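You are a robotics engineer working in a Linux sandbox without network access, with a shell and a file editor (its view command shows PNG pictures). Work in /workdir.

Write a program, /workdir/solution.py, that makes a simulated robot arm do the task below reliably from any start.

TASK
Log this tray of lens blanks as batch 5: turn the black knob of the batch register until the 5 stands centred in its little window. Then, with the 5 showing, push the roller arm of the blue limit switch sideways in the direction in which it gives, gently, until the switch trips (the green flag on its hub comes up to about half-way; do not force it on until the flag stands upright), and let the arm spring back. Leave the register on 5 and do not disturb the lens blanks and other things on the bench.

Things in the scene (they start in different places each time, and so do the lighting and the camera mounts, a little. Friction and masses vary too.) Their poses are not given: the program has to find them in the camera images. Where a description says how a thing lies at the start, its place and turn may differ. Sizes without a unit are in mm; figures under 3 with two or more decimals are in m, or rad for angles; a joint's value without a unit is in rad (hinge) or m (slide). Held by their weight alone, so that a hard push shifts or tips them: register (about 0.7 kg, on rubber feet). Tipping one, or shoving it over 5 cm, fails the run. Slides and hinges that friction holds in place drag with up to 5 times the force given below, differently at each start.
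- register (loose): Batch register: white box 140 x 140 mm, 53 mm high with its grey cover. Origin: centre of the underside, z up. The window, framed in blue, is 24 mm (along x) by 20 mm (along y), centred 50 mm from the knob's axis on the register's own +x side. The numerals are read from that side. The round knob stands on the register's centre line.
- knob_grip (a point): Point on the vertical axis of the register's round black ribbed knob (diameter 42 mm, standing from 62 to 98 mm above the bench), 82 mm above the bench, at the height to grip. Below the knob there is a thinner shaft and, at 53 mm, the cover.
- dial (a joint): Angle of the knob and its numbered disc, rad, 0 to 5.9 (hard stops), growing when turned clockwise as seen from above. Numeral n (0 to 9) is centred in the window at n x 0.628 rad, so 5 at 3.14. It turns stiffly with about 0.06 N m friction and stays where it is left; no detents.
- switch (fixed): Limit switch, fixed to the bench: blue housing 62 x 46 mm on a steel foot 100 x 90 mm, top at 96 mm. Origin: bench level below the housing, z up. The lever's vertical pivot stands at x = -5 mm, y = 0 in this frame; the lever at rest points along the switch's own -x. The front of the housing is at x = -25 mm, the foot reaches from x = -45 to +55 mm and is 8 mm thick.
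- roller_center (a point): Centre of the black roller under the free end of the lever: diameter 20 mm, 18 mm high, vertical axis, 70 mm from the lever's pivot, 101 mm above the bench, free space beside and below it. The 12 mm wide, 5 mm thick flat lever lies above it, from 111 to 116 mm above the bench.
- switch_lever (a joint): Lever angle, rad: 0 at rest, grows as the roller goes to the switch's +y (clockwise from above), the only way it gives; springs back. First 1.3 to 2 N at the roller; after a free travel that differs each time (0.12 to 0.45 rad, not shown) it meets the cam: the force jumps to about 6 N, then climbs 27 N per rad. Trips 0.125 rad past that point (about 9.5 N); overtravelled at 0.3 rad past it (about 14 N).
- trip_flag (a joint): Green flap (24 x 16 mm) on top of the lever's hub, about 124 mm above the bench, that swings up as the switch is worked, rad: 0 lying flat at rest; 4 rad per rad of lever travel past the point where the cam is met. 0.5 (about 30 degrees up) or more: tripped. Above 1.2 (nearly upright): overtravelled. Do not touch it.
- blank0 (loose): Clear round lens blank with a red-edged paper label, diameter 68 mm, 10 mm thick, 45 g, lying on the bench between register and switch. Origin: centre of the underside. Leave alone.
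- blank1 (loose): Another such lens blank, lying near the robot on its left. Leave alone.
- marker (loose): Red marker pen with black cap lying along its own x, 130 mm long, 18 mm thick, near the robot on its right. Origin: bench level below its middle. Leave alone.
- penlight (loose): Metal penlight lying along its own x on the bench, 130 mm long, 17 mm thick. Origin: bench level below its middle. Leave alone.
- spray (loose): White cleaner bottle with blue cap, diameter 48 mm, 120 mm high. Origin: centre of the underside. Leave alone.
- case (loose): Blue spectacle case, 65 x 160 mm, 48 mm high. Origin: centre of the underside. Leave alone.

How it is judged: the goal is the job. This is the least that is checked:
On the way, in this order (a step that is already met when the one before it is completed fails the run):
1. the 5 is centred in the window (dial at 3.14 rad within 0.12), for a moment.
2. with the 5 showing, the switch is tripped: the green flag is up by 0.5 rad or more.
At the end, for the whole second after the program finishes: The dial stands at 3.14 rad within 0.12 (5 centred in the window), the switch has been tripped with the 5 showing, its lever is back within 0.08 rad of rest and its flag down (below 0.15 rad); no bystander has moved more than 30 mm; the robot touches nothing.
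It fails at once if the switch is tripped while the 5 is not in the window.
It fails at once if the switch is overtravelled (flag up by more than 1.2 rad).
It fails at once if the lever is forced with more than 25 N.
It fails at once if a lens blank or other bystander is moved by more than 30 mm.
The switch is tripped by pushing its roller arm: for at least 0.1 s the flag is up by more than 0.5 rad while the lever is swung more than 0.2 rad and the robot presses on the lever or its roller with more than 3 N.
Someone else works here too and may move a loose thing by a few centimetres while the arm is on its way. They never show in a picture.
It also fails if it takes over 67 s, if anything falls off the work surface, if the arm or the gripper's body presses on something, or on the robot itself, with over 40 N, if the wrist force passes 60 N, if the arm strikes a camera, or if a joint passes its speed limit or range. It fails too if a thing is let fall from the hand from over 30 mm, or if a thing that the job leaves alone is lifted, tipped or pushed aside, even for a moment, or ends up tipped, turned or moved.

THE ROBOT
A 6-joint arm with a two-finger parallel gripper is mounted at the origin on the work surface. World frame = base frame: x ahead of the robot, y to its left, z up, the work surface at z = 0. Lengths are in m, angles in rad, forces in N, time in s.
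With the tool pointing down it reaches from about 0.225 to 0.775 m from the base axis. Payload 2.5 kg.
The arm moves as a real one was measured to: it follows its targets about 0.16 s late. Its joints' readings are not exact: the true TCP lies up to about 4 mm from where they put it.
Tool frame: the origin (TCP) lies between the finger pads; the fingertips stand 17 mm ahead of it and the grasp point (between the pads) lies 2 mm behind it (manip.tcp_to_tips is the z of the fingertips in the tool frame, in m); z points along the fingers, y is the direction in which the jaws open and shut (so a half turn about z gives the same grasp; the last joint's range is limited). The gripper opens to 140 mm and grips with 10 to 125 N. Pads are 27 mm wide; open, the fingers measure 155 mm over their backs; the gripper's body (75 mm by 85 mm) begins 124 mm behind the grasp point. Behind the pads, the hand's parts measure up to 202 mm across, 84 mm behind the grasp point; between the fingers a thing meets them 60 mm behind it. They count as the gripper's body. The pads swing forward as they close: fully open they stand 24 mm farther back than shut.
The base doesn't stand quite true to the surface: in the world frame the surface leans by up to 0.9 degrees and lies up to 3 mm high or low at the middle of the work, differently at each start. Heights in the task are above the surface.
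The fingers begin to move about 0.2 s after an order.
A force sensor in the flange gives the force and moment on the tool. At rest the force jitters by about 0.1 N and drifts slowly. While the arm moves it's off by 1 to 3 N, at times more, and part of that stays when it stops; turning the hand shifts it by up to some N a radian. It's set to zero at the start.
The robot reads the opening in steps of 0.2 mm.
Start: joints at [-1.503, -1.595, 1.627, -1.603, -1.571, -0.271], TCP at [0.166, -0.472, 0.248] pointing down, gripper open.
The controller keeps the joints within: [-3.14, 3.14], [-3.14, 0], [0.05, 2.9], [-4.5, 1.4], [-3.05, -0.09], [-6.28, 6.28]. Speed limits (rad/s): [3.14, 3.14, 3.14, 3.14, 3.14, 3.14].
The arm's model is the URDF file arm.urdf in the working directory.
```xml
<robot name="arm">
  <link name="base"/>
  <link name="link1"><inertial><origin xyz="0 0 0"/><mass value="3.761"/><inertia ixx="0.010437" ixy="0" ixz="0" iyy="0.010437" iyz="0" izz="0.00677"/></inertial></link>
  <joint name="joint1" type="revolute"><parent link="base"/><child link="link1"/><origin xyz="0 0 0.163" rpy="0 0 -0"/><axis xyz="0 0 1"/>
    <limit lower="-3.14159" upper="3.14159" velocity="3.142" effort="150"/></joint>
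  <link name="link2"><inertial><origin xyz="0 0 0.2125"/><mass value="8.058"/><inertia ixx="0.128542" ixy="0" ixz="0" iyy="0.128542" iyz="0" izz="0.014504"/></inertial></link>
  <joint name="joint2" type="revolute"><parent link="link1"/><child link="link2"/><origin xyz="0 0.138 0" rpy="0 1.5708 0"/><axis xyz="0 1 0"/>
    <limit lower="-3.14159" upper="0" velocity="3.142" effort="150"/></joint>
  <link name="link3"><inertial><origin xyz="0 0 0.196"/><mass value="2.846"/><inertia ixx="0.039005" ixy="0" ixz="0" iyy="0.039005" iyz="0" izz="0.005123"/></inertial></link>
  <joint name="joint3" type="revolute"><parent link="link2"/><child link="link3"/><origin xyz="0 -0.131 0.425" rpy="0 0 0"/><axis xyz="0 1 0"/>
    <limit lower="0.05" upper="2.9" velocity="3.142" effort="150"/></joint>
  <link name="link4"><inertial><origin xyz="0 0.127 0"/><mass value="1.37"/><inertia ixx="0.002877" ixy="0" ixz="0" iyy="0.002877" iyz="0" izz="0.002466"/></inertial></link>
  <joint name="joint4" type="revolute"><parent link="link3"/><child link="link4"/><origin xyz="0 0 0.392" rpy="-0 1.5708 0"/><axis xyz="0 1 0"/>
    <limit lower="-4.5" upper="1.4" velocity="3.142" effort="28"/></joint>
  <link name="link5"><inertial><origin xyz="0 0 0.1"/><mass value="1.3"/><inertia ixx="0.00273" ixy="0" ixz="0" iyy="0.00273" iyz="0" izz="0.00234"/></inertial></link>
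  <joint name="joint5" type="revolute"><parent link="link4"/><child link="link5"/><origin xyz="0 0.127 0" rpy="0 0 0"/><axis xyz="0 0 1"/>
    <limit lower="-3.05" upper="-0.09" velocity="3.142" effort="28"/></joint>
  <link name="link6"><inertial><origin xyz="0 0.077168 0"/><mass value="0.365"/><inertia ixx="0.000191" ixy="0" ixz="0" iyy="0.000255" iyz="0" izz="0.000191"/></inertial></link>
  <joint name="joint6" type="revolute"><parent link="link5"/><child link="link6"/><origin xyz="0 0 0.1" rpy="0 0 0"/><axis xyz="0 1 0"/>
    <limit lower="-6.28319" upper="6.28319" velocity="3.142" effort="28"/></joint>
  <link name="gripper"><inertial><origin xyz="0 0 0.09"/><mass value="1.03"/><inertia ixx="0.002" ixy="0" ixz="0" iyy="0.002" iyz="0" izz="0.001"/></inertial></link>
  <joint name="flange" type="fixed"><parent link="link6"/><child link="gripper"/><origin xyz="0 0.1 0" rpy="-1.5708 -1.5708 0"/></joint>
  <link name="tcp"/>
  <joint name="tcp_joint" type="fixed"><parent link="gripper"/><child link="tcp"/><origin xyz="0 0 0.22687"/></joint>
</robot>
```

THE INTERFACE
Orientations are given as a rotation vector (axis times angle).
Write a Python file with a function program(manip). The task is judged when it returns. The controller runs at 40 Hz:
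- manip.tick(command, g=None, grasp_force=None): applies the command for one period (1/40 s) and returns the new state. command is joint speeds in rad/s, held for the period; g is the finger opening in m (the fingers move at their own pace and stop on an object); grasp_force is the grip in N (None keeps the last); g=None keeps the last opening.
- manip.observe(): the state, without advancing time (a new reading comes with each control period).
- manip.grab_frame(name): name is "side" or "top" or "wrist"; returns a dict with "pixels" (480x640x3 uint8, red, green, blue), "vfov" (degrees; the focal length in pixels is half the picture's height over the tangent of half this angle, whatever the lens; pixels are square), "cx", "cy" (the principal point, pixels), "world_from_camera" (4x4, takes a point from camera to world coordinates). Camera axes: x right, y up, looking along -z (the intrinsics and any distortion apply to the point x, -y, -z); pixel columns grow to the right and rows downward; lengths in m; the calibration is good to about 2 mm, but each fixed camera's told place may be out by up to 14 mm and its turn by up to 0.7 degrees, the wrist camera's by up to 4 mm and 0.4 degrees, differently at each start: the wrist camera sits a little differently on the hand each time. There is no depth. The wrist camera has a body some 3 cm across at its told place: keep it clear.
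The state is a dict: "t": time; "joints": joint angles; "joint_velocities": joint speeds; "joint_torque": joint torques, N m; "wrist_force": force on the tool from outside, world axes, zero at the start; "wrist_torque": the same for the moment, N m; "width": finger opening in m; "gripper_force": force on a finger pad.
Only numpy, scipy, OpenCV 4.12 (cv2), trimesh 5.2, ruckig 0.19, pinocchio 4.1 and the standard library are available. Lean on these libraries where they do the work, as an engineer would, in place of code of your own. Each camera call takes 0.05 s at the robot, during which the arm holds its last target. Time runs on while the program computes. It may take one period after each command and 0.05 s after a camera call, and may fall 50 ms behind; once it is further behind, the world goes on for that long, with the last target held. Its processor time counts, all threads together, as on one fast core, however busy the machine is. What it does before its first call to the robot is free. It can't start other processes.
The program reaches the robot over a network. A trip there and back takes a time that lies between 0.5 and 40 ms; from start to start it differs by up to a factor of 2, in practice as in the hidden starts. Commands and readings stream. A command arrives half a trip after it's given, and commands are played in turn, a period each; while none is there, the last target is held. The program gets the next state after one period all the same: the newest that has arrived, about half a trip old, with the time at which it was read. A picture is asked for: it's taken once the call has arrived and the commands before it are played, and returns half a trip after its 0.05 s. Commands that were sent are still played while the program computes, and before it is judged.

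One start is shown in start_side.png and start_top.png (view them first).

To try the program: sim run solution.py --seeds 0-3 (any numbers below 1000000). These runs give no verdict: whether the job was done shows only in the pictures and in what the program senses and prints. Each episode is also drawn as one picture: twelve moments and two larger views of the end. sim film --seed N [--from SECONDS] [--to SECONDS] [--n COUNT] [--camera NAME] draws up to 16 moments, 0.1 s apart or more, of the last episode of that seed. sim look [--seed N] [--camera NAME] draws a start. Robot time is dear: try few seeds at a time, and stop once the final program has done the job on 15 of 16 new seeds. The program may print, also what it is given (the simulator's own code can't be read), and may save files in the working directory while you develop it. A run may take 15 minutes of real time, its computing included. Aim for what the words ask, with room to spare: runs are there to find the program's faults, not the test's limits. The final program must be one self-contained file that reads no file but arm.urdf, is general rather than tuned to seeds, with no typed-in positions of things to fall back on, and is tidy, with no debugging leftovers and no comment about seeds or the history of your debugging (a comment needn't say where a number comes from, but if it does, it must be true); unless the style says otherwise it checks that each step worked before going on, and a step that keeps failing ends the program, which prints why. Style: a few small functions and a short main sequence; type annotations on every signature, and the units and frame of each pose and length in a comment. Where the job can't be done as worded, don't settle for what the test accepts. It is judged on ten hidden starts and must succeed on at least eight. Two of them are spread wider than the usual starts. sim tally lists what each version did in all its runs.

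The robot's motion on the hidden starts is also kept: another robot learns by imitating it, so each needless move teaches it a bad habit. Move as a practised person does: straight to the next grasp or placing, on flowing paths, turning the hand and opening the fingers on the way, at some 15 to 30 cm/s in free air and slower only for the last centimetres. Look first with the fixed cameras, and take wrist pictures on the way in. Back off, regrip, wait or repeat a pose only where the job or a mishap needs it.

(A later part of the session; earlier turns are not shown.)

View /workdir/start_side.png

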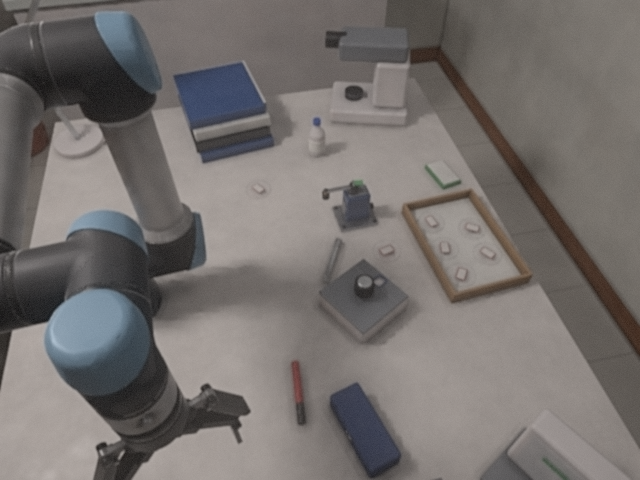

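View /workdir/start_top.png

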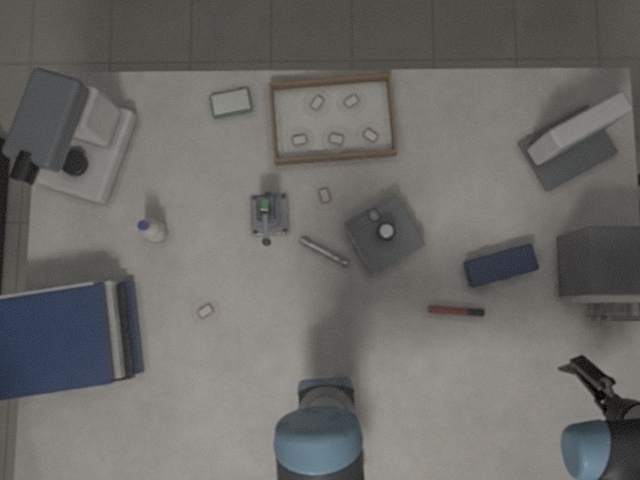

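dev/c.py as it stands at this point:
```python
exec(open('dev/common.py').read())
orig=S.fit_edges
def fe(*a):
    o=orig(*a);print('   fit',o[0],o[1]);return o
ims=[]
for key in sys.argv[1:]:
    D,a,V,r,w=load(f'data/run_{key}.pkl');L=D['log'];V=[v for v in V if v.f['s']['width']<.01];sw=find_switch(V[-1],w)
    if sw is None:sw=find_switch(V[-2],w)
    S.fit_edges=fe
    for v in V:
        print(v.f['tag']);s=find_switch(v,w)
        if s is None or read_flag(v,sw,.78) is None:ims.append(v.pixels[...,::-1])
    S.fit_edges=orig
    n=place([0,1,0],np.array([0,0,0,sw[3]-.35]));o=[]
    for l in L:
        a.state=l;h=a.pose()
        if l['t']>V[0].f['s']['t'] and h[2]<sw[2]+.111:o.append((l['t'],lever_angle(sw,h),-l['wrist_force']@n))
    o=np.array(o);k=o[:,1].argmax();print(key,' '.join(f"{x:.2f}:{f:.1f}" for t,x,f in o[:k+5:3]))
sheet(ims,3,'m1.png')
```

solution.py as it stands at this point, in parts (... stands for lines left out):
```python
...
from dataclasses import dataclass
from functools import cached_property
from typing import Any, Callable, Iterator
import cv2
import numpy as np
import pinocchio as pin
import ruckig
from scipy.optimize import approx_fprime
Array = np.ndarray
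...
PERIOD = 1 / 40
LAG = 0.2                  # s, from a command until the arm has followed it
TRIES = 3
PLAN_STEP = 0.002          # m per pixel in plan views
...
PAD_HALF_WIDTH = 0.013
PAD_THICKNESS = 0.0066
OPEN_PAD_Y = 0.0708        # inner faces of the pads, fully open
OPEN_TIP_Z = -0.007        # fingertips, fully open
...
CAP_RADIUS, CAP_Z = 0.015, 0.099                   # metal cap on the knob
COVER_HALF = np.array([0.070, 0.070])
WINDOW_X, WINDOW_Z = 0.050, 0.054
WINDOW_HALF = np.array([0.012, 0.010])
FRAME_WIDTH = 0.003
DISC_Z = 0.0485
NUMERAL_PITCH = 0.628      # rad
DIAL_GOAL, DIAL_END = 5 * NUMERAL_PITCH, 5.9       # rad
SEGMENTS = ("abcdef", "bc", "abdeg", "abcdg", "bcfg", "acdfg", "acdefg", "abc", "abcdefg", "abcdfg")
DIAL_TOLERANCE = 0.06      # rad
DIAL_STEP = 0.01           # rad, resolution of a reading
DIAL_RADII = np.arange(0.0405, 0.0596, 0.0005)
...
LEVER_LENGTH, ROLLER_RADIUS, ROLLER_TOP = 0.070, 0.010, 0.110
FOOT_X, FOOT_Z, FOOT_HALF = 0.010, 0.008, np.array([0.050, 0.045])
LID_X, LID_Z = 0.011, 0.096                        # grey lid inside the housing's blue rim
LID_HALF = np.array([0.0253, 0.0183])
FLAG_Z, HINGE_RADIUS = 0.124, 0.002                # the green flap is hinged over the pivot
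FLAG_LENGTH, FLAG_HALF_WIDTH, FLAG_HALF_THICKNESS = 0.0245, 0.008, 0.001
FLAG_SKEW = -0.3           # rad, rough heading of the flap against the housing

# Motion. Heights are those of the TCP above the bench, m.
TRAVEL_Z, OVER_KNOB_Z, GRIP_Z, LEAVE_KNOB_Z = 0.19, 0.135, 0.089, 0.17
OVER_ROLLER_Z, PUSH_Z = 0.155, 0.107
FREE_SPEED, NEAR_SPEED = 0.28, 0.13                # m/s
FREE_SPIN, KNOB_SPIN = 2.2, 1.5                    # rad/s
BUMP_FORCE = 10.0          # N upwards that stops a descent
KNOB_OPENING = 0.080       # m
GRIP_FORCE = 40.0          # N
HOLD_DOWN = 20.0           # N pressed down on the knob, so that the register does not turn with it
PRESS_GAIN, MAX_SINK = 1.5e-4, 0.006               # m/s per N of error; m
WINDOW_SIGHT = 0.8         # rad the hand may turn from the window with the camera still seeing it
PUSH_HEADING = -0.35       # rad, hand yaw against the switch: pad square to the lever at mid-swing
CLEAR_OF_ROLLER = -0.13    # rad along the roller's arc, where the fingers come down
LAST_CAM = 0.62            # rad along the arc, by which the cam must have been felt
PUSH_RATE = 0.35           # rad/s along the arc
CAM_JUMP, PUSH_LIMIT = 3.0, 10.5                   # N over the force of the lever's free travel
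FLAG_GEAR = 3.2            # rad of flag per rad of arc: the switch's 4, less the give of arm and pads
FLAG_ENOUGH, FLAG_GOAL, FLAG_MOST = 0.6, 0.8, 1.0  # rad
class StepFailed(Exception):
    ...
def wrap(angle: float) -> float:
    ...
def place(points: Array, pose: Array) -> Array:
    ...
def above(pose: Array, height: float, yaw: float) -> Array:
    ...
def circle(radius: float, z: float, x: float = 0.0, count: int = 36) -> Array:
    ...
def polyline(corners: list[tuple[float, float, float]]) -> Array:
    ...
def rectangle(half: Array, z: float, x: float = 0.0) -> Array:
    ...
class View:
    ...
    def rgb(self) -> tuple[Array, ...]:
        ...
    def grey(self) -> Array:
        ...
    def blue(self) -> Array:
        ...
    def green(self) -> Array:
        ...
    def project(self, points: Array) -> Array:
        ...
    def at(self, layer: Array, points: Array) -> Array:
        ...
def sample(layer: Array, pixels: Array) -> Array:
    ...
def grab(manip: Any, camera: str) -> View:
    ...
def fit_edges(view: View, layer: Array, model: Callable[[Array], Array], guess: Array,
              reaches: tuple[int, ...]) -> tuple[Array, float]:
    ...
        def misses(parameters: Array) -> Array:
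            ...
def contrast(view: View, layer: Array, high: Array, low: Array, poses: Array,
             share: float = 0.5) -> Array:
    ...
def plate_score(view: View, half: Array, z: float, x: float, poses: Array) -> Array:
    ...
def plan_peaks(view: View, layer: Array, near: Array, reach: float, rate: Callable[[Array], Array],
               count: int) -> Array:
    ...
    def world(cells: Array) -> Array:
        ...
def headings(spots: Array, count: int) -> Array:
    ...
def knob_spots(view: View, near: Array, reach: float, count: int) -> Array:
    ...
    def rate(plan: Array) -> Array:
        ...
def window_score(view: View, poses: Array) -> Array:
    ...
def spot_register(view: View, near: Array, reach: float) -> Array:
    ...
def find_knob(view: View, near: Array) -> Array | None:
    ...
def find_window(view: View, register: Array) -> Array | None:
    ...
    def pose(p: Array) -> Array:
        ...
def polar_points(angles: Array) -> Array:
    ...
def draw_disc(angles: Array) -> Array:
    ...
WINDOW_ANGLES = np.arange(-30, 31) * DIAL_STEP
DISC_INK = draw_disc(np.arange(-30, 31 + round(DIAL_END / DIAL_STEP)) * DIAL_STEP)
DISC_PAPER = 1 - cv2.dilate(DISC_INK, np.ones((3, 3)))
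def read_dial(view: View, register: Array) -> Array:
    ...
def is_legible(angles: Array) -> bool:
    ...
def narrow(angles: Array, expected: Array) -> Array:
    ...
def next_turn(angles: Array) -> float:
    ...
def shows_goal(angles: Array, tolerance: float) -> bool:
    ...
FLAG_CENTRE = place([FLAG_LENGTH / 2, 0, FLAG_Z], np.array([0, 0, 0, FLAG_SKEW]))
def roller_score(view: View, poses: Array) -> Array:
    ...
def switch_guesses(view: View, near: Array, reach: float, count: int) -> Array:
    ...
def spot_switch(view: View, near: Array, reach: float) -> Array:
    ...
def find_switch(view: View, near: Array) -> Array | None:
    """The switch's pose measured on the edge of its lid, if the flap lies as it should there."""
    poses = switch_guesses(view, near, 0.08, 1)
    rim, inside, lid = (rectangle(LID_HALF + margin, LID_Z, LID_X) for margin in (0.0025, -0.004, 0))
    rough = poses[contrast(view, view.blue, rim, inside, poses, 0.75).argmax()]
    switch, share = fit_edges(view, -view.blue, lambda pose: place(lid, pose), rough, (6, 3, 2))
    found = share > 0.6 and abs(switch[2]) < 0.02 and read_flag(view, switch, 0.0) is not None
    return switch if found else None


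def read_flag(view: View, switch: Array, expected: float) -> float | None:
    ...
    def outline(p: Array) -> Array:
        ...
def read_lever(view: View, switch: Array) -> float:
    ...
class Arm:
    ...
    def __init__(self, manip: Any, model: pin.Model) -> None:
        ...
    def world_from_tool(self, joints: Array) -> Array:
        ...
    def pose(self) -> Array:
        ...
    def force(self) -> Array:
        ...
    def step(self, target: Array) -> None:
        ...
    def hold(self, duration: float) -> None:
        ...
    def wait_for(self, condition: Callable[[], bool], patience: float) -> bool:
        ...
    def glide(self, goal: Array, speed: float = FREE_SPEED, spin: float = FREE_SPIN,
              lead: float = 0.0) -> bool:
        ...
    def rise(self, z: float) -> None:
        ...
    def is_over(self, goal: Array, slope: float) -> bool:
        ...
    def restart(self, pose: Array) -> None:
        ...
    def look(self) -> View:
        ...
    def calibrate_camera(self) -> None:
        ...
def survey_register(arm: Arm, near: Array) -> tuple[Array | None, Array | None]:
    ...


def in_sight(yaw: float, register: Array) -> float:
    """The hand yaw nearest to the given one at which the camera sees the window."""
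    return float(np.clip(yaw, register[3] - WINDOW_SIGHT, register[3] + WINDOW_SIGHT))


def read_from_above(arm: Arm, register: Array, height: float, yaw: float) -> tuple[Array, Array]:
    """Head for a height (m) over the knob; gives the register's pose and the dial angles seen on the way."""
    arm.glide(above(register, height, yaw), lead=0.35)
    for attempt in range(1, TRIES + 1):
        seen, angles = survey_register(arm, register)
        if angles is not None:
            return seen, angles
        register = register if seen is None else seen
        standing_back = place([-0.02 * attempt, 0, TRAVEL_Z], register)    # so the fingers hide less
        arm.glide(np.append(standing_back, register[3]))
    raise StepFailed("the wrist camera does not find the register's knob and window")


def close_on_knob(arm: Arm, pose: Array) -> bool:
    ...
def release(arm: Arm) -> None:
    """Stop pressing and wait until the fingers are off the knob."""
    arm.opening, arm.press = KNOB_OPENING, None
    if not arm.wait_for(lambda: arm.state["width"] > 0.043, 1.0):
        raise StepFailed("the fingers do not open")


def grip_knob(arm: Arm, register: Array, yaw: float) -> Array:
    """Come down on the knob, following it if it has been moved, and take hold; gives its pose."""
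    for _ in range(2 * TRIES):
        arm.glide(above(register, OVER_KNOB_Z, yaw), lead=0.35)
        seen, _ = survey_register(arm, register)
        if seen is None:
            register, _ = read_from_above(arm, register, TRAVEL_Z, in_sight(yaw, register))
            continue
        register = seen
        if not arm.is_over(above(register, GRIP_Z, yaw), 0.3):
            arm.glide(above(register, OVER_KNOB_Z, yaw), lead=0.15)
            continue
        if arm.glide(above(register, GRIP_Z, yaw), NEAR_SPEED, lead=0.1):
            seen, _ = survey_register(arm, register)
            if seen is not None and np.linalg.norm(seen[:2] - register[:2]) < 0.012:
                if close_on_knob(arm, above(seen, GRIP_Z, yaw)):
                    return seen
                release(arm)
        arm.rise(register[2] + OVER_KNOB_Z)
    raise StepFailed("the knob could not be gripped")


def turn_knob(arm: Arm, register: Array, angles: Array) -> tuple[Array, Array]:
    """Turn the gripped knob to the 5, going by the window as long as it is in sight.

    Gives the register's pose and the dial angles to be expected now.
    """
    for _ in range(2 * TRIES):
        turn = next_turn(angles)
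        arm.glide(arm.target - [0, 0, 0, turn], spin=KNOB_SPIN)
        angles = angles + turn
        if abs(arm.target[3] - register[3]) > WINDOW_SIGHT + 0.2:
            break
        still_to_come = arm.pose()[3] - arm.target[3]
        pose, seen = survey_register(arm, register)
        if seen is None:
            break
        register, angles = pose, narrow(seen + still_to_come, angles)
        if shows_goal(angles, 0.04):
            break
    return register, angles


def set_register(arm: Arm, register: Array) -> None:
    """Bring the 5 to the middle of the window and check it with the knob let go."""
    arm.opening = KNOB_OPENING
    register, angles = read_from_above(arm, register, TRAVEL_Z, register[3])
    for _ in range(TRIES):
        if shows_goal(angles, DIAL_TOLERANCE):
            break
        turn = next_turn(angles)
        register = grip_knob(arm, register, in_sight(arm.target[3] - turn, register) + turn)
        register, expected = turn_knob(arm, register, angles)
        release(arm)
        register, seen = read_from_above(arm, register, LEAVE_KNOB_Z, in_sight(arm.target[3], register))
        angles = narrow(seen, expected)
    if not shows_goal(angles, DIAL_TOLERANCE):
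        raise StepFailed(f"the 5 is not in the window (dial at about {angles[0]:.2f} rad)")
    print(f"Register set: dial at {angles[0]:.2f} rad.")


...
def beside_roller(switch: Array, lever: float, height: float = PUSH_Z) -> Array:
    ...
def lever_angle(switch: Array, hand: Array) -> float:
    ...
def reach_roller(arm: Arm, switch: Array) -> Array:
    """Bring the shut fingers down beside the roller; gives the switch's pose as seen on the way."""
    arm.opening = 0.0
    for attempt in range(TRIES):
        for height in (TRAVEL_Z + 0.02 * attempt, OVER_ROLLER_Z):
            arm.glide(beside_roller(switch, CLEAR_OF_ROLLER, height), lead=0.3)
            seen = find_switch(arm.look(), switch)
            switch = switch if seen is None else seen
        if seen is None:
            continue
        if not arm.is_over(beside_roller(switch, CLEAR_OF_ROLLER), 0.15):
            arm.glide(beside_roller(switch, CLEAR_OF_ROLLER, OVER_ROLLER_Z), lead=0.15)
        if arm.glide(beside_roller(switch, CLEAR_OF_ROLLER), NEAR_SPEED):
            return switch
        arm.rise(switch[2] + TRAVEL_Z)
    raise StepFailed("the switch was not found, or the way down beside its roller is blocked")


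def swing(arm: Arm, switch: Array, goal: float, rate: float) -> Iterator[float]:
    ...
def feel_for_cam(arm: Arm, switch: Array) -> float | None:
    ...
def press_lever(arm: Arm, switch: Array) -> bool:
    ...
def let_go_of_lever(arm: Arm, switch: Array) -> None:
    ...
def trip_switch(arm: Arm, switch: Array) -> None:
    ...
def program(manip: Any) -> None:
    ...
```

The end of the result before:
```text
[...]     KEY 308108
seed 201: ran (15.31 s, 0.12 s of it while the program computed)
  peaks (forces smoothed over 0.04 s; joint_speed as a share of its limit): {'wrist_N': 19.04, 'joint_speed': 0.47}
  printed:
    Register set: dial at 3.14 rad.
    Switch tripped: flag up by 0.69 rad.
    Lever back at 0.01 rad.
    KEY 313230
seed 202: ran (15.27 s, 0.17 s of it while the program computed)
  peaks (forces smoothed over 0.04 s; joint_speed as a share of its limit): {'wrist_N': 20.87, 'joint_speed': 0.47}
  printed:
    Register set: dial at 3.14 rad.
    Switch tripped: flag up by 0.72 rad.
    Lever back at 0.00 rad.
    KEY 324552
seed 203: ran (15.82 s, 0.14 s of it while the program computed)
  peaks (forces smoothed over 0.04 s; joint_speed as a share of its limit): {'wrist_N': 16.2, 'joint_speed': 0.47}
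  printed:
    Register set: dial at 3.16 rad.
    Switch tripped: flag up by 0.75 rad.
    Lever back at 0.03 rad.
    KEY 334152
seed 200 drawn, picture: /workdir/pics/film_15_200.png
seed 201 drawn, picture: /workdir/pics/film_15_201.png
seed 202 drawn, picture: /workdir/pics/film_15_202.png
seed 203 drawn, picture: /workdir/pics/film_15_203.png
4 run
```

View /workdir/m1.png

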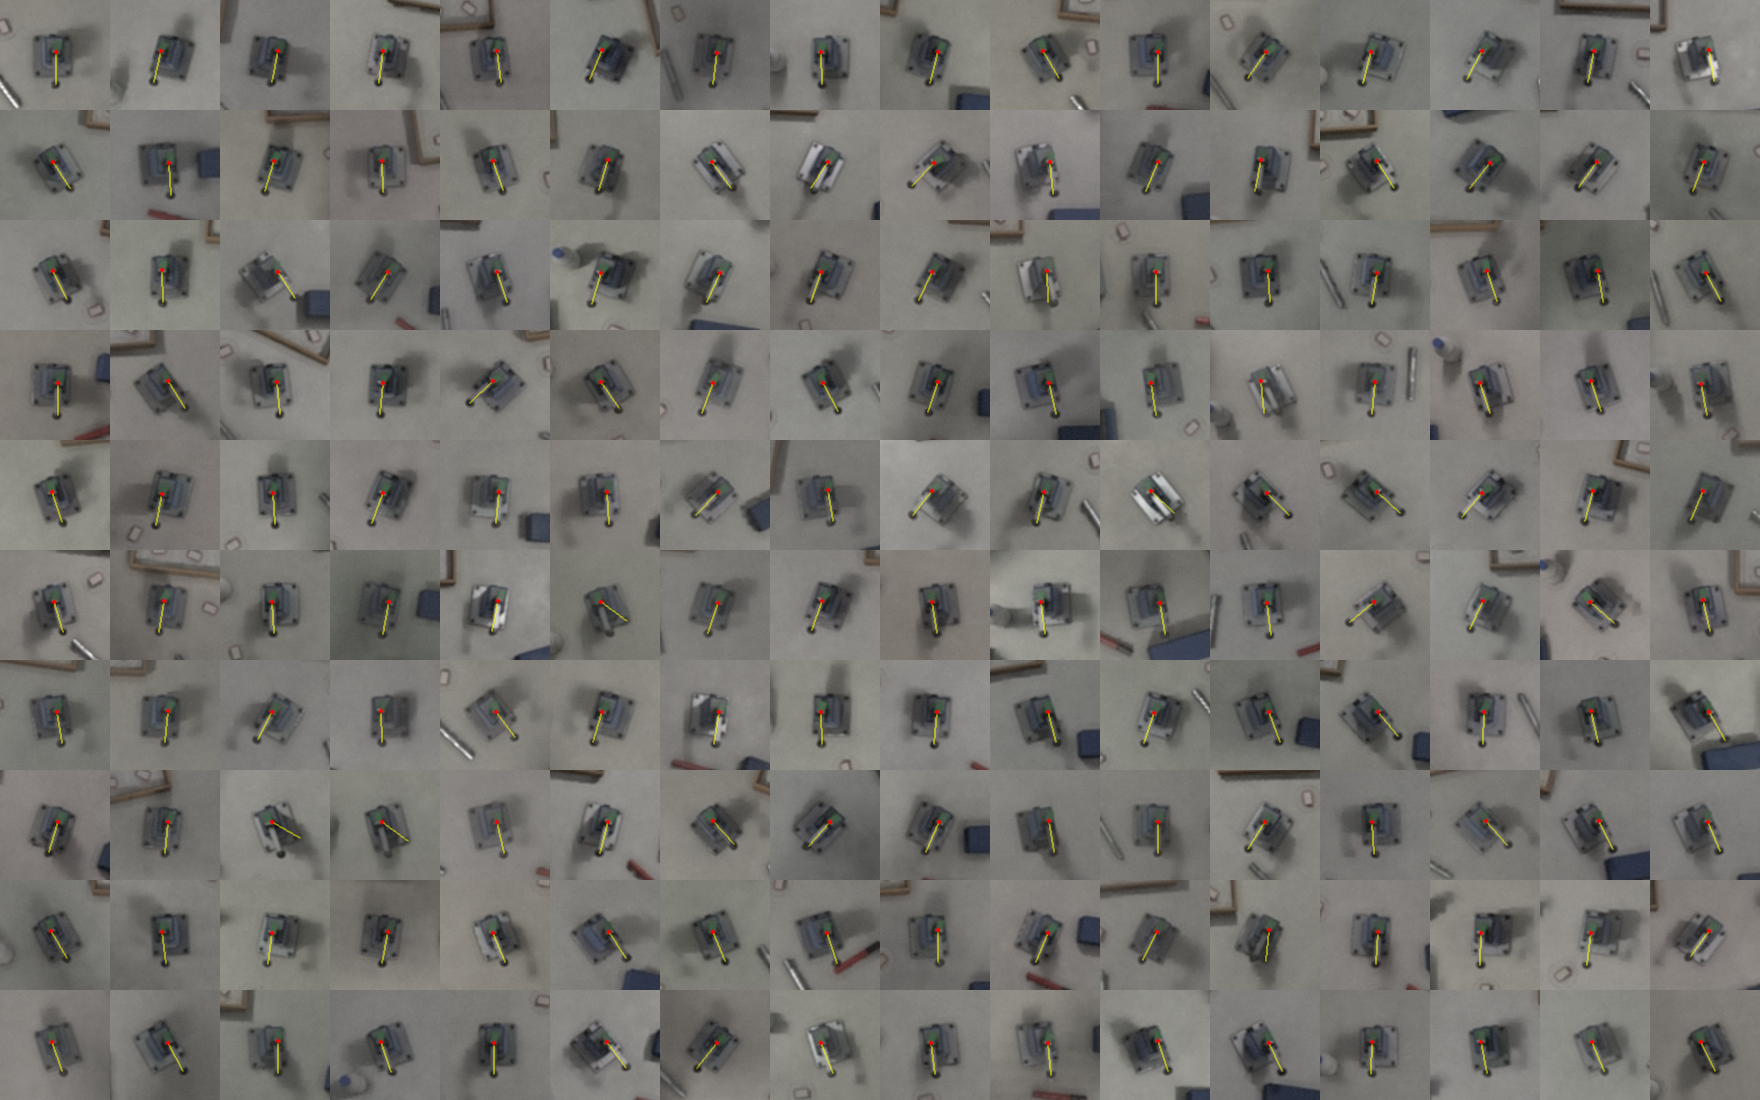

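```bash
cd /workdir; python dev/an.py 308108 313230 324552 334152 | sed 's/np.float64//g;s/array//g'
```

View /workdir/m1.png

View /workdir/m2.png

```text
== 308108 [ 0.626   0.1     0.     -0.6981] [ 0.526  -0.2689  0.     -0.3142]
2.9 hand [ 0.577  0.038  0.197 -0.755] knob None None 0.08
3.5 hand [ 0.614  0.109  0.19  -0.702] knob [0.6336 0.1086 0.0045] ((-0.735), ([0.84]), False) 0.08
3.9 hand [ 0.616  0.112  0.183 -0.698] knob [0.6342 0.1081 0.0042] ((-0.741), ([0.83]), False) 0.08
4.6 hand [ 0.631  0.109  0.107 -0.698] knob [0.6336 0.1084 0.0035] ((-0.738), ([0.84]), False) 0.08
5.8 hand [ 0.634  0.109  0.093 -1.069] knob [0.6337 0.1081 0.0055] ((-0.743), ([1.19]), True) 0.04
8.5 hand [ 0.634  0.108  0.142 -2.089] knob [0.6341 0.1085 0.0058] ((-0.724), ([3.14]), True) 0.08
10.2 hand [ 0.478 -0.217  0.185 -0.838] sw [ 0.5287 -0.2614  0.0045 -0.3621] (0.3207571553394411, -0.01, (0.616))
10.5 hand [ 0.452 -0.261  0.186 -0.721] sw [ 0.5296 -0.2607  0.0062 -0.3548] (0.2995892108340931, -0.0, (-0.185))
13.7 hand [ 0.472 -0.219  0.113 -0.707] sw [ 0.5297 -0.2593  0.0054 -0.3623] (0.6812763395590675, 0.39, (0.512))
15.4 hand [ 0.448 -0.265  0.191 -0.706] sw [ 0.5305 -0.26    0.0061 -0.3583] (0.2502275070291923, 0.0, (-0.268))
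== 313230 [ 0.544   0.244   0.     -0.0873] [ 0.597  -0.2566  0.     -0.1571]
3.2 hand [ 0.509  0.177  0.196 -0.193] knob [0.5461 0.235  0.0027] ((-0.086), ([1.82]), True) 0.08
3.6 hand [0.539 0.239 0.181 0.001] knob [0.5451 0.2354 0.0021] ((-0.084), ([1.83]), True) 0.08
4.3 hand [0.544 0.237 0.103 0.433] knob [0.5446 0.2354 0.0006] ((-0.085), ([1.82]), True) 0.08
6.1 hand [ 0.545  0.236  0.09  -0.841] knob [0.5454 0.2353 0.0029] ((-0.086), ([3.1]), True) 0.04
6.8 hand [ 0.545  0.235  0.114 -0.886] knob [0.5453 0.2353 0.0032] ((-0.084), ([3.14]), True) 0.08
8.9 hand [ 0.523 -0.212  0.187 -0.574] sw [ 0.598  -0.27   -0.0006 -0.1436] (0.5035842402329899, 0.01, (0.689))
9.2 hand [ 0.52  -0.264  0.184 -0.531] sw [ 0.5991 -0.2701 -0.0026 -0.149 ] (0.2966436021304319, -0.04, (0.123))
12.2 hand [ 0.536 -0.239  0.104 -0.501] sw [ 0.5991 -0.2694 -0.0022 -0.1442] (0.6904382457005009, 0.4, (0.551))
14.0 hand [ 0.52  -0.291  0.182 -0.5  ] sw [ 0.5996 -0.27   -0.0032 -0.1503] (0.17651713141862788, -0.02, (-0.256))
== 324552 [0.454  0.294  0.     0.5236] [ 0.4738 -0.1875  0.      0.4189]
3.3 hand [0.429 0.226 0.196 0.368] knob [0.45   0.2961 0.0001] ((0.473), ([1.74]), True) 0.08
3.7 hand [0.449 0.29  0.178 0.638] knob [0.4491 0.2958 0.001 ] ((0.475), ([1.74]), True) 0.08
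4.4 hand [0.449 0.295 0.102 1.071] knob [0.4488 0.2956 0.0003] ((0.474), ([1.74]), True) 0.08
6.2 hand [ 0.449  0.296  0.089 -0.281] knob [0.4489 0.2959 0.0009] ((0.471), ([3.1]), False) 0.04
6.9 hand [ 0.449  0.296  0.114 -0.327] knob [0.4488 0.296  0.0006] ((0.469), ([3.14]), True) 0.08
9.1 hand [ 0.42  -0.186  0.186  0.004] sw [ 0.4666 -0.187  -0.0043  0.4004] (0.041081418342605015, 0.01, (0.782))
9.4 hand [ 0.414 -0.236  0.184  0.04 ] sw [ 0.4676 -0.1865 -0.0062  0.4142] (0.0, -0.02, (-0.145))
12.2 hand [ 0.397 -0.198  0.104  0.056] sw None (0.7041376814398038, 0.27, (0.491))
13.9 hand [ 0.411 -0.247  0.181  0.056] sw [ 0.4677 -0.1875 -0.0014  0.4133] (0.26517042882262715, 0.01, (-0.243))
== 334152 [ 0.66    0.286   0.     -0.4363] [ 0.611  -0.2606  0.     -0.1571]
3.6 hand [ 0.619  0.221  0.195 -0.504] knob [0.6673 0.2611 0.0081] ((-0.479), ([1.68]), True) 0.08
4.0 hand [ 0.657  0.283  0.177 -0.285] knob [0.6654 0.2615 0.0033] ((-0.471), ([1.69]), True) 0.08
4.7 hand [0.664 0.263 0.104 0.179] knob [0.665  0.2612 0.0027] ((-0.477), ([1.69]), True) 0.08
6.5 hand [ 0.666  0.262  0.092 -1.238] knob [0.6652 0.2617 0.0029] ((-0.483), ([3.12]), True) 0.04
7.2 hand [ 0.665  0.261  0.116 -1.279] knob [0.6654 0.2615 0.0049] ((-0.479), ([3.16]), True) 0.08
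9.4 hand [ 0.552 -0.215  0.187 -0.63 ] sw [ 0.609  -0.2867  0.0071 -0.1846] (0.4681520447798698, 0.01, (0.891))
9.8 hand [ 0.539 -0.265  0.186 -0.559] sw [ 0.6098 -0.2866  0.0082 -0.1858] (0.44811778600751045, 0.0, (0.338))
12.8 hand [ 0.544 -0.258  0.115 -0.534] sw None (0.7370056310716137, 0.36, (0.458))
14.5 hand [ 0.53  -0.305  0.193 -0.533] sw [ 0.6324 -0.29    0.0065  2.9531] (0.21099558704355986, -0.01, (2.936))
```

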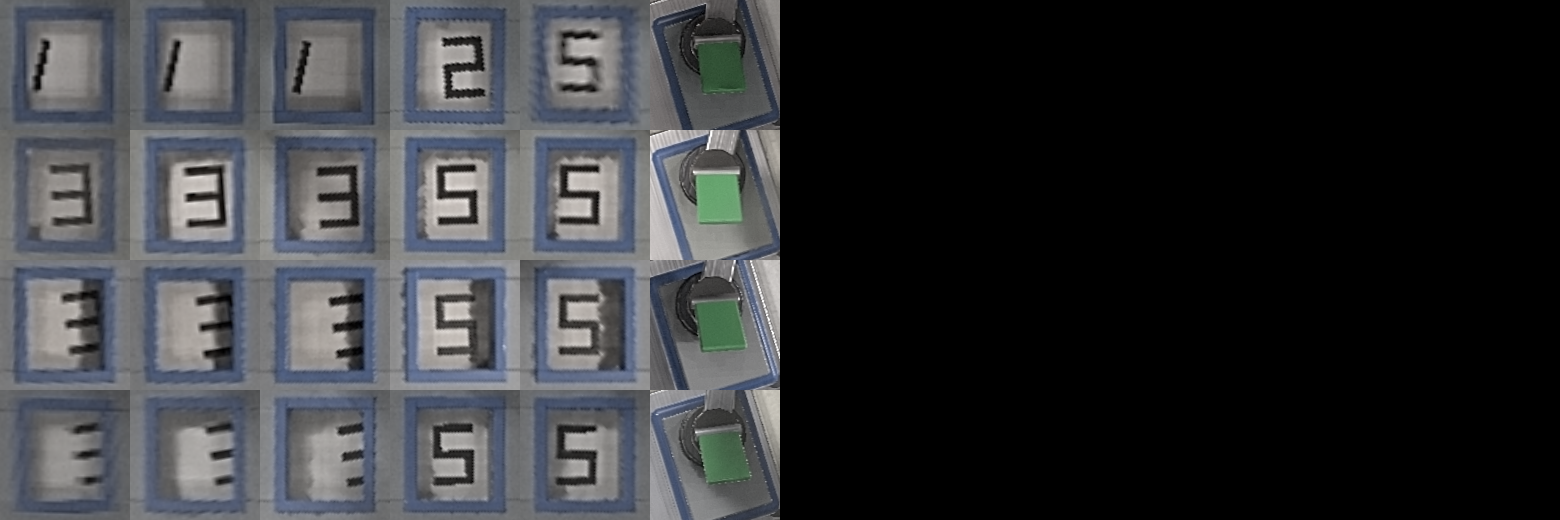

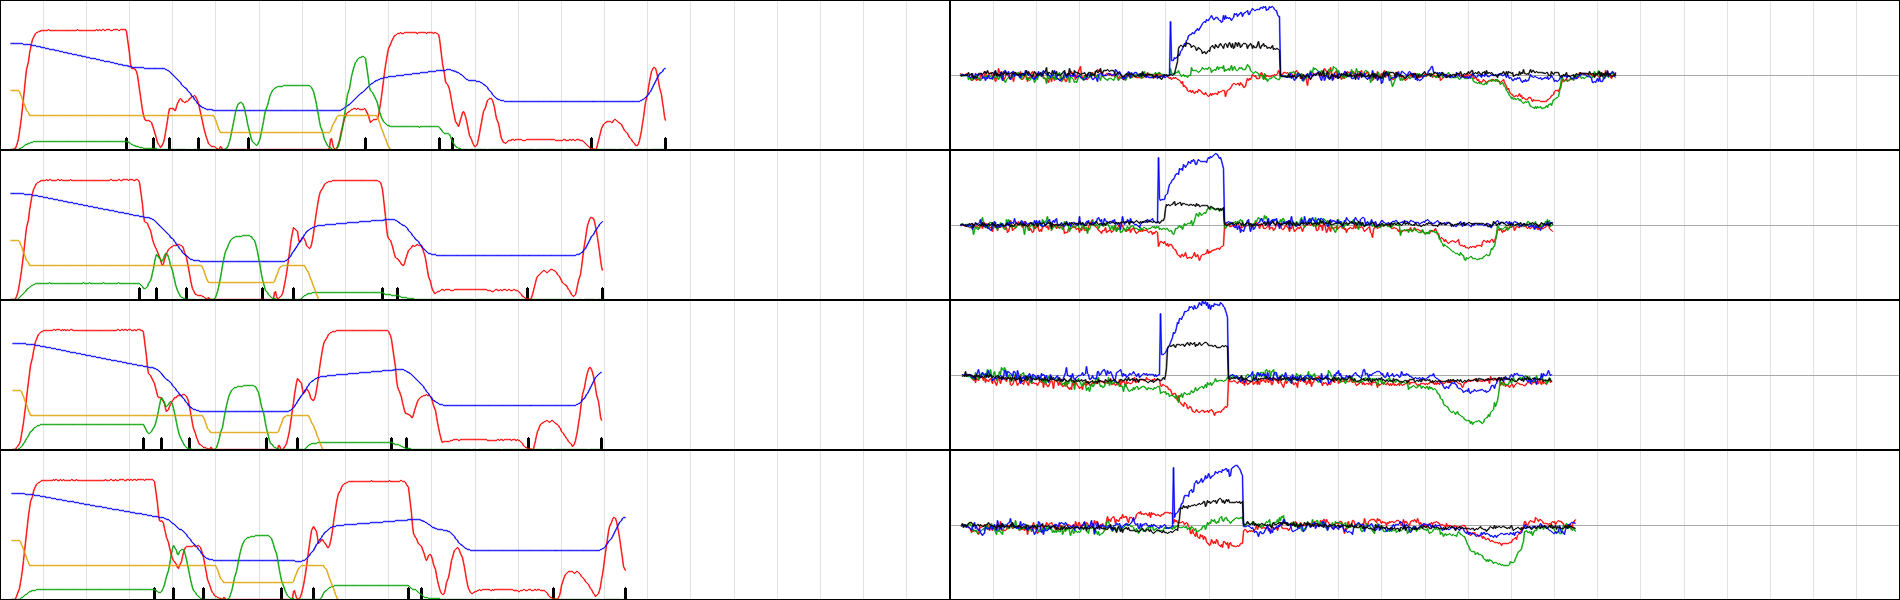

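```bash
cd /workdir; cat > dev/c.py <<'E'
exec(open('dev/common.py').read())
orig=S.fit_edges
def fe(*a):
    o=orig(*a);print('   fit',o[0],o[1]);return o
ims=[]
for key,ids in (('308108',(0,5)),('313230',(0,)),('324552',(0,)),('334152',(0,)),('313591',(0,)),('308592',(0,4))):
    D,a,V,r,w=load(f'data/run_{key}.pkl');S.fit_edges=fe
    for i in ids:
        print(key,i);k=find_knob(V[i],r)
        if k is not None:find_window(V[i],k)
        u=V[i].project(r[:3]+[0,0,.08]);ims.append(cv2.resize(cv2.getRectSubPix(V[i].pixels[...,::-1].copy(),(200,200),tuple(map(float,u))),None,fx=2.4,fy=2.4))
    S.fit_edges=orig
sheet(ims,4,'m1.png')
E
python dev/c.py
```

View /workdir/m1.png

```text
308108 0
   fit [0.6359 0.1004 0.0254] 0.4722222222222222
   fit [ 0.6249  0.1917 -0.0094] 0.3611111111111111
308108 5
   fit [0.6341 0.1086 0.0054] 1.0
   fit [ 0.0012 -0.7244] 0.9375
313230 0
   fit [0.5461 0.235  0.0027] 1.0
   fit [ 0.0004 -0.0857] 1.0
324552 0
   fit [0.45   0.2961 0.0001] 1.0
   fit [0.0004 0.4729] 1.0
334152 0
   fit [0.6673 0.2611 0.0081] 0.8333333333333334
   fit [-0.0001 -0.4794] 0.90625
313591 0
   fit [0.5002 0.1422 0.0054] 0.9444444444444444
   fit [-0.0004 -0.5409] 1.0
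308592 0
   fit [ 0.5235 -0.2182 -0.0019] 1.0
   fit [ 0.0009 -0.2521] 1.0
308592 4
   fit [ 0.5225 -0.2177 -0.002 ] 1.0
   fit [ 0.0015 -0.2604] 1.0
```

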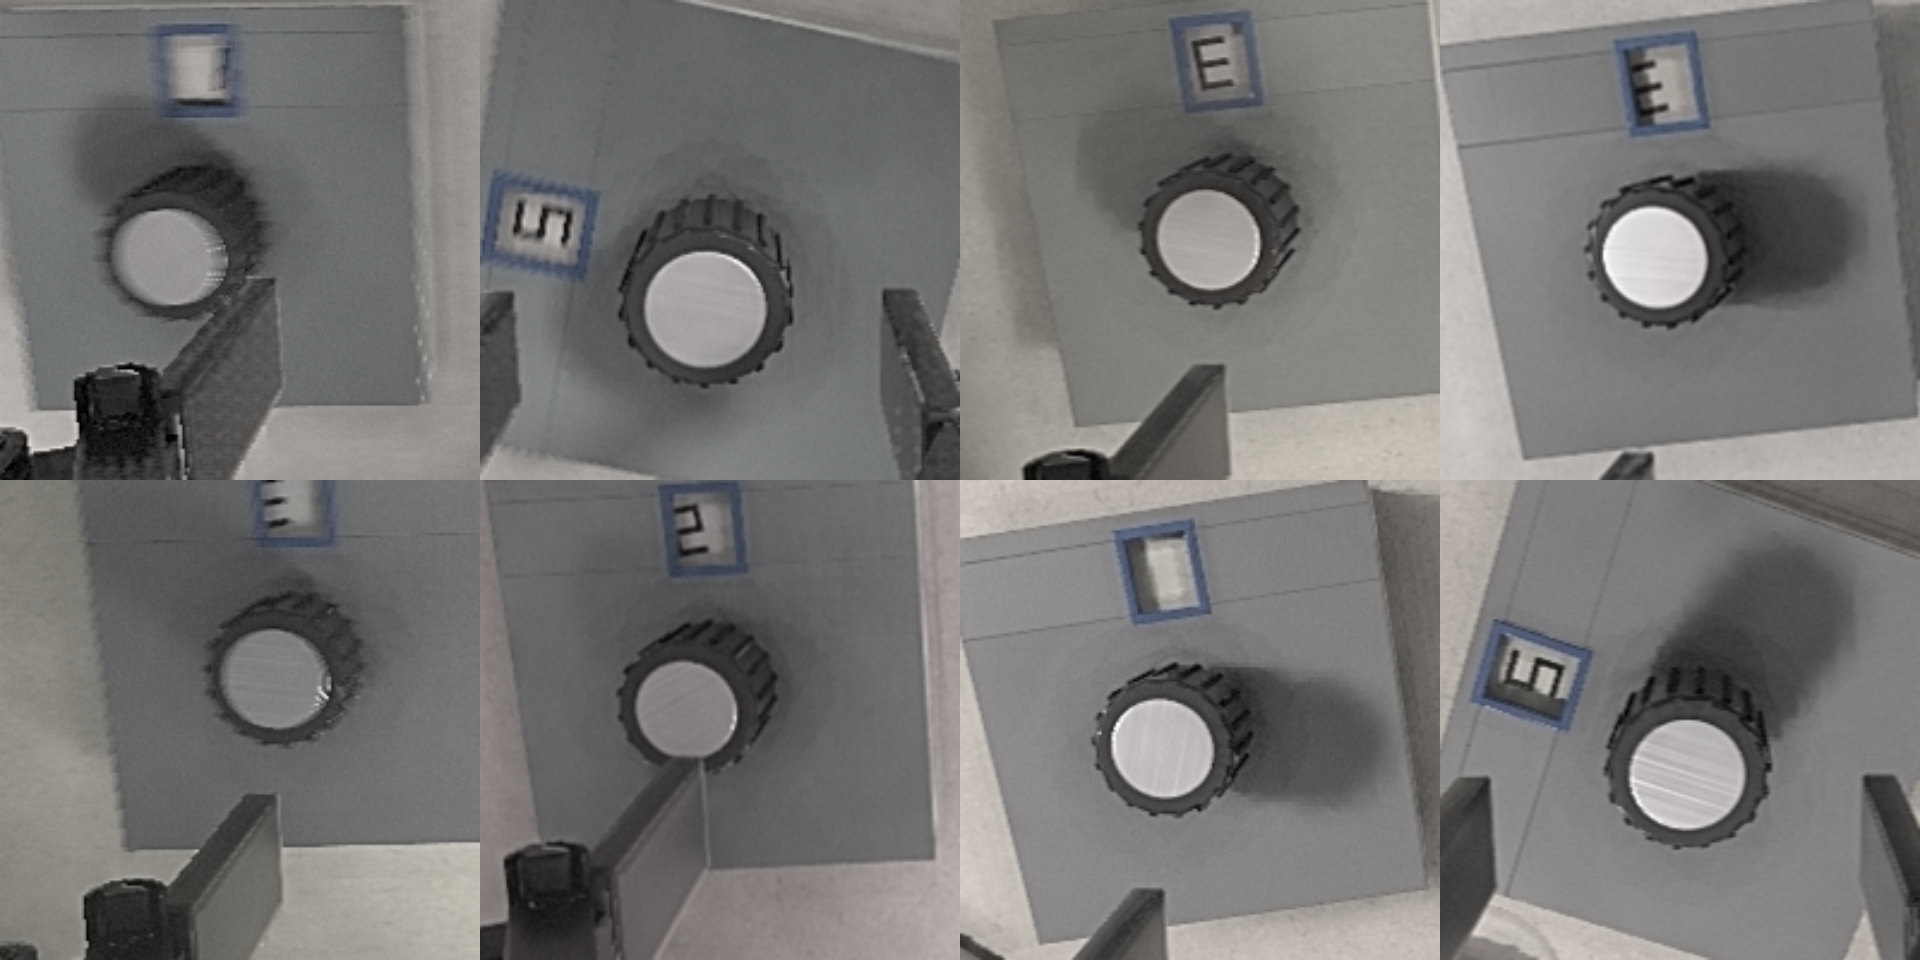

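```bash
cd /workdir; python - <<'E'
s=open('solution.py').read()
def rep(a,b):
    global s
    assert a in s,a
    s=s.replace(a,b)
rep('''    """The switch's pose measured on the edge of its lid, if the flap lies as it should there."""''','''    """The switch's pose measured on the edge of its lid, if the flap lies as it should there.

    Lid and flap look much the same turned half round; the roller and the earlier heading decide.
    """''')
rep('''    rough = poses[contrast(view, view.blue, rim, inside, poses, 0.75).argmax()]
''','''    score = (contrast(view, view.blue, rim, inside, poses, 0.75) * (roller_score(view, poses) + 0.1)
             * (1.3 + np.cos(poses[:, 3] - near[3])))
    rough = poses[score.argmax()]
''')
rep("TRAVEL_Z, OVER_KNOB_Z, GRIP_Z, LEAVE_KNOB_Z = 0.19, 0.135, 0.089, 0.17\nOVER_ROLLER_Z, PUSH_Z = 0.155, 0.107",
    "ARRIVE_Z, READ_Z, OVER_KNOB_Z, GRIP_Z = 0.235, 0.16, 0.13, 0.089\nTRAVEL_Z, OVER_ROLLER_Z, PUSH_Z = 0.195, 0.15, 0.107")
a=s.index('def grip_knob');b=s.index('def turn_knob')
s=s[:a]+'''def grip_knob(arm: Arm, register: Array, angles: Array, yaw: float) -> tuple[Array, Array]:
    """Come down on the knob, following it if it has been moved, and take hold.

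    Gives the register's pose and the dial angles as last seen.
    """
    for _ in range(2 * TRIES):
        arm.glide(above(register, OVER_KNOB_Z, yaw), lead=0.3)
        pose, _ = survey_register(arm, register)
        if pose is None:
            register, _ = read_from_above(arm, register, in_sight(yaw, register))
            continue
        register = pose
        if not arm.is_over(above(register, GRIP_Z, yaw), 0.3):
            arm.glide(above(register, OVER_KNOB_Z, yaw), lead=0.15)
            continue
        if arm.glide(above(register, GRIP_Z, yaw), NEAR_SPEED, lead=0.1):
            pose, seen = survey_register(arm, register)
            if pose is not None and np.linalg.norm(pose[:2] - register[:2]) < 0.012:
                if close_on_knob(arm, above(pose, GRIP_Z, yaw)):
                    return pose, angles if seen is None else narrow(seen, angles)
                release(arm)
        arm.rise(register[2] + OVER_KNOB_Z)
    raise StepFailed("the knob could not be gripped")


'''+s[b:]
rep('''def read_from_above(arm: Arm, register: Array, height: float, yaw: float) -> tuple[Array, Array]:
    """Head for a height (m) over the knob; gives the register's pose and the dial angles seen on the way."""
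    arm.glide(above(register, height, yaw), lead=0.35)''','''def read_from_above(arm: Arm, register: Array, yaw: float) -> tuple[Array, Array]:
    """Head for a spot over the knob; gives the register's pose and the dial angles seen on the way."""
    arm.glide(above(register, READ_Z, yaw), lead=0.25)''')
rep('''    register, angles = read_from_above(arm, register, TRAVEL_Z, register[3])
''','''    arm.glide(above(register, ARRIVE_Z, register[3]), lead=0.4)    # pictures blur less on the way down
    register, angles = read_from_above(arm, register, register[3])
''')
rep('''        register = grip_knob(arm, register, in_sight(arm.target[3] - turn, register) + turn)
''','''        grip_yaw = in_sight(arm.target[3] - turn, register) + turn     # ends the turn facing the window
        register, angles = grip_knob(arm, register, angles, grip_yaw)
''')
rep("register, LEAVE_KNOB_Z, in_sight","register, in_sight")
rep('''        for height in (TRAVEL_Z + 0.02 * attempt, OVER_ROLLER_Z):
            arm.glide(beside_roller(switch, CLEAR_OF_ROLLER, height), lead=0.3)''','''        for height in (TRAVEL_Z + 0.02 * attempt, OVER_ROLLER_Z):
            arm.glide(beside_roller(switch, CLEAR_OF_ROLLER, height), lead=0.25)''')
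open('solution.py','w').write(s)
E
cat > dev/t_sw.py <<'E'
exec(open('dev/common.py').read())
for p in sorted(glob.glob('data/run_*.pkl')+glob.glob('data/keep_*')):
    D,a,V,r,w=load(p);V=[v for v in V if v.f['s']['width']<.01];o=[]
    for v in V:
        for d in (0,1.0,-1.0):
            s=find_switch(v,w+[0,0,0,d]);o.append('  -  ' if s is None else f'{s[3]:5.2f}')
        o.append('|')
    print(p[-10:-4],*o)
E
python dev/t_sw.py
```

```text
308592   -     -     -   | -0.16 -0.16 -0.16 | -0.17 -0.17 -0.17 | -0.17 -0.17 -0.17 | -0.17 -0.17 -0.17 |
313503 -0.18 -0.18 -0.18 | -0.19 -0.19 -0.19 | -0.19 -0.19 -0.19 | -0.19 -0.19 -0.19 | -0.19 -0.19 -0.19 | -0.19 -0.19 -0.19 |
313591  0.12  0.12  0.12 |  0.11  0.11  0.11 |  0.12  0.12  0.12 |  0.12  0.12  0.12 |
315862 -0.29 -0.29 -0.29 | -0.29 -0.29 -0.29 | -0.29 -0.29 -0.29 | -0.29 -0.29 -0.29 |
308108 -0.36 -0.36 -0.36 | -0.36 -0.36 -0.36 | -0.36 -0.36 -0.36 | -0.36 -0.36 -0.36 |
308592 -0.17 -0.17 -0.17 | -0.17 -0.17 -0.17 | -0.17 -0.17 -0.17 | -0.16 -0.16 -0.16 |
313230 -0.14 -0.14 -0.14 | -0.15 -0.15 -0.15 | -0.14 -0.14 -0.14 | -0.15 -0.15 -0.15 |
313503 -0.18 -0.18 -0.18 | -0.19 -0.19 -0.19 | -0.19 -0.19 -0.19 | -0.19 -0.19 -0.19 | -0.19 -0.19 -0.19 | -0.19 -0.19 -0.19 |
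313591  0.11  0.11  0.11 |  0.12  0.12  0.12 |  0.12  0.12  0.12 |  0.11  0.11  0.11 |
315862 -0.29 -0.29 -0.29 | -0.29 -0.29 -0.29 | -0.29 -0.29 -0.29 | -0.29 -0.29 -0.29 |
324552  0.40  0.40  0.40 |  0.42  0.42  0.42 |   -     -     -   |  0.41  0.41  0.41 |
334152 -0.18 -0.18 -0.18 | -0.19 -0.19 -0.19 |   -     -     -   | -0.19 -0.19 -0.19 |
```

```bash
cd /workdir; cat > dev/c.py <<'E'
exec(open('dev/common.py').read())
orig=S.fit_edges
def fe(v,l,m,g,r):
    o=orig(v,l,m,g,r);print('   fit',g,'->',o[0],o[1]);return o
ims=[]
for key,i in (('keep_308592',0),('run_324552',2),('run_334152',2)):
    D,a,V,r,w=load(f'data/{key}.pkl');V=[v for v in V if v.f['s']['width']<.01];S.fit_edges=fe;print(key);find_switch(V[i],w);S.fit_edges=orig;ims.append(V[i].pixels[...,::-1])
sheet(ims,3,'m1.png')
E
python dev/c.py
```

View /workdir/m1.png

```text
keep_308592
   fit [0.559  0.1264 0.     0.    ] -> [ 0.5607  0.1202  0.0127 -0.1664] 0.59375
run_324552
   fit [ 0.4642 -0.1874  0.      0.6283] -> [ 0.4665 -0.1881  0.0036  0.4706] 0.625
   fit [0.     0.     0.     0.9211] -> [0.0003 0.0003 0.0064 0.7136] 0.59375
run_334152
   fit [ 0.6071 -0.2836  0.      0.0524] -> [ 0.6088 -0.2854  0.0146 -0.0153] 0.375
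```

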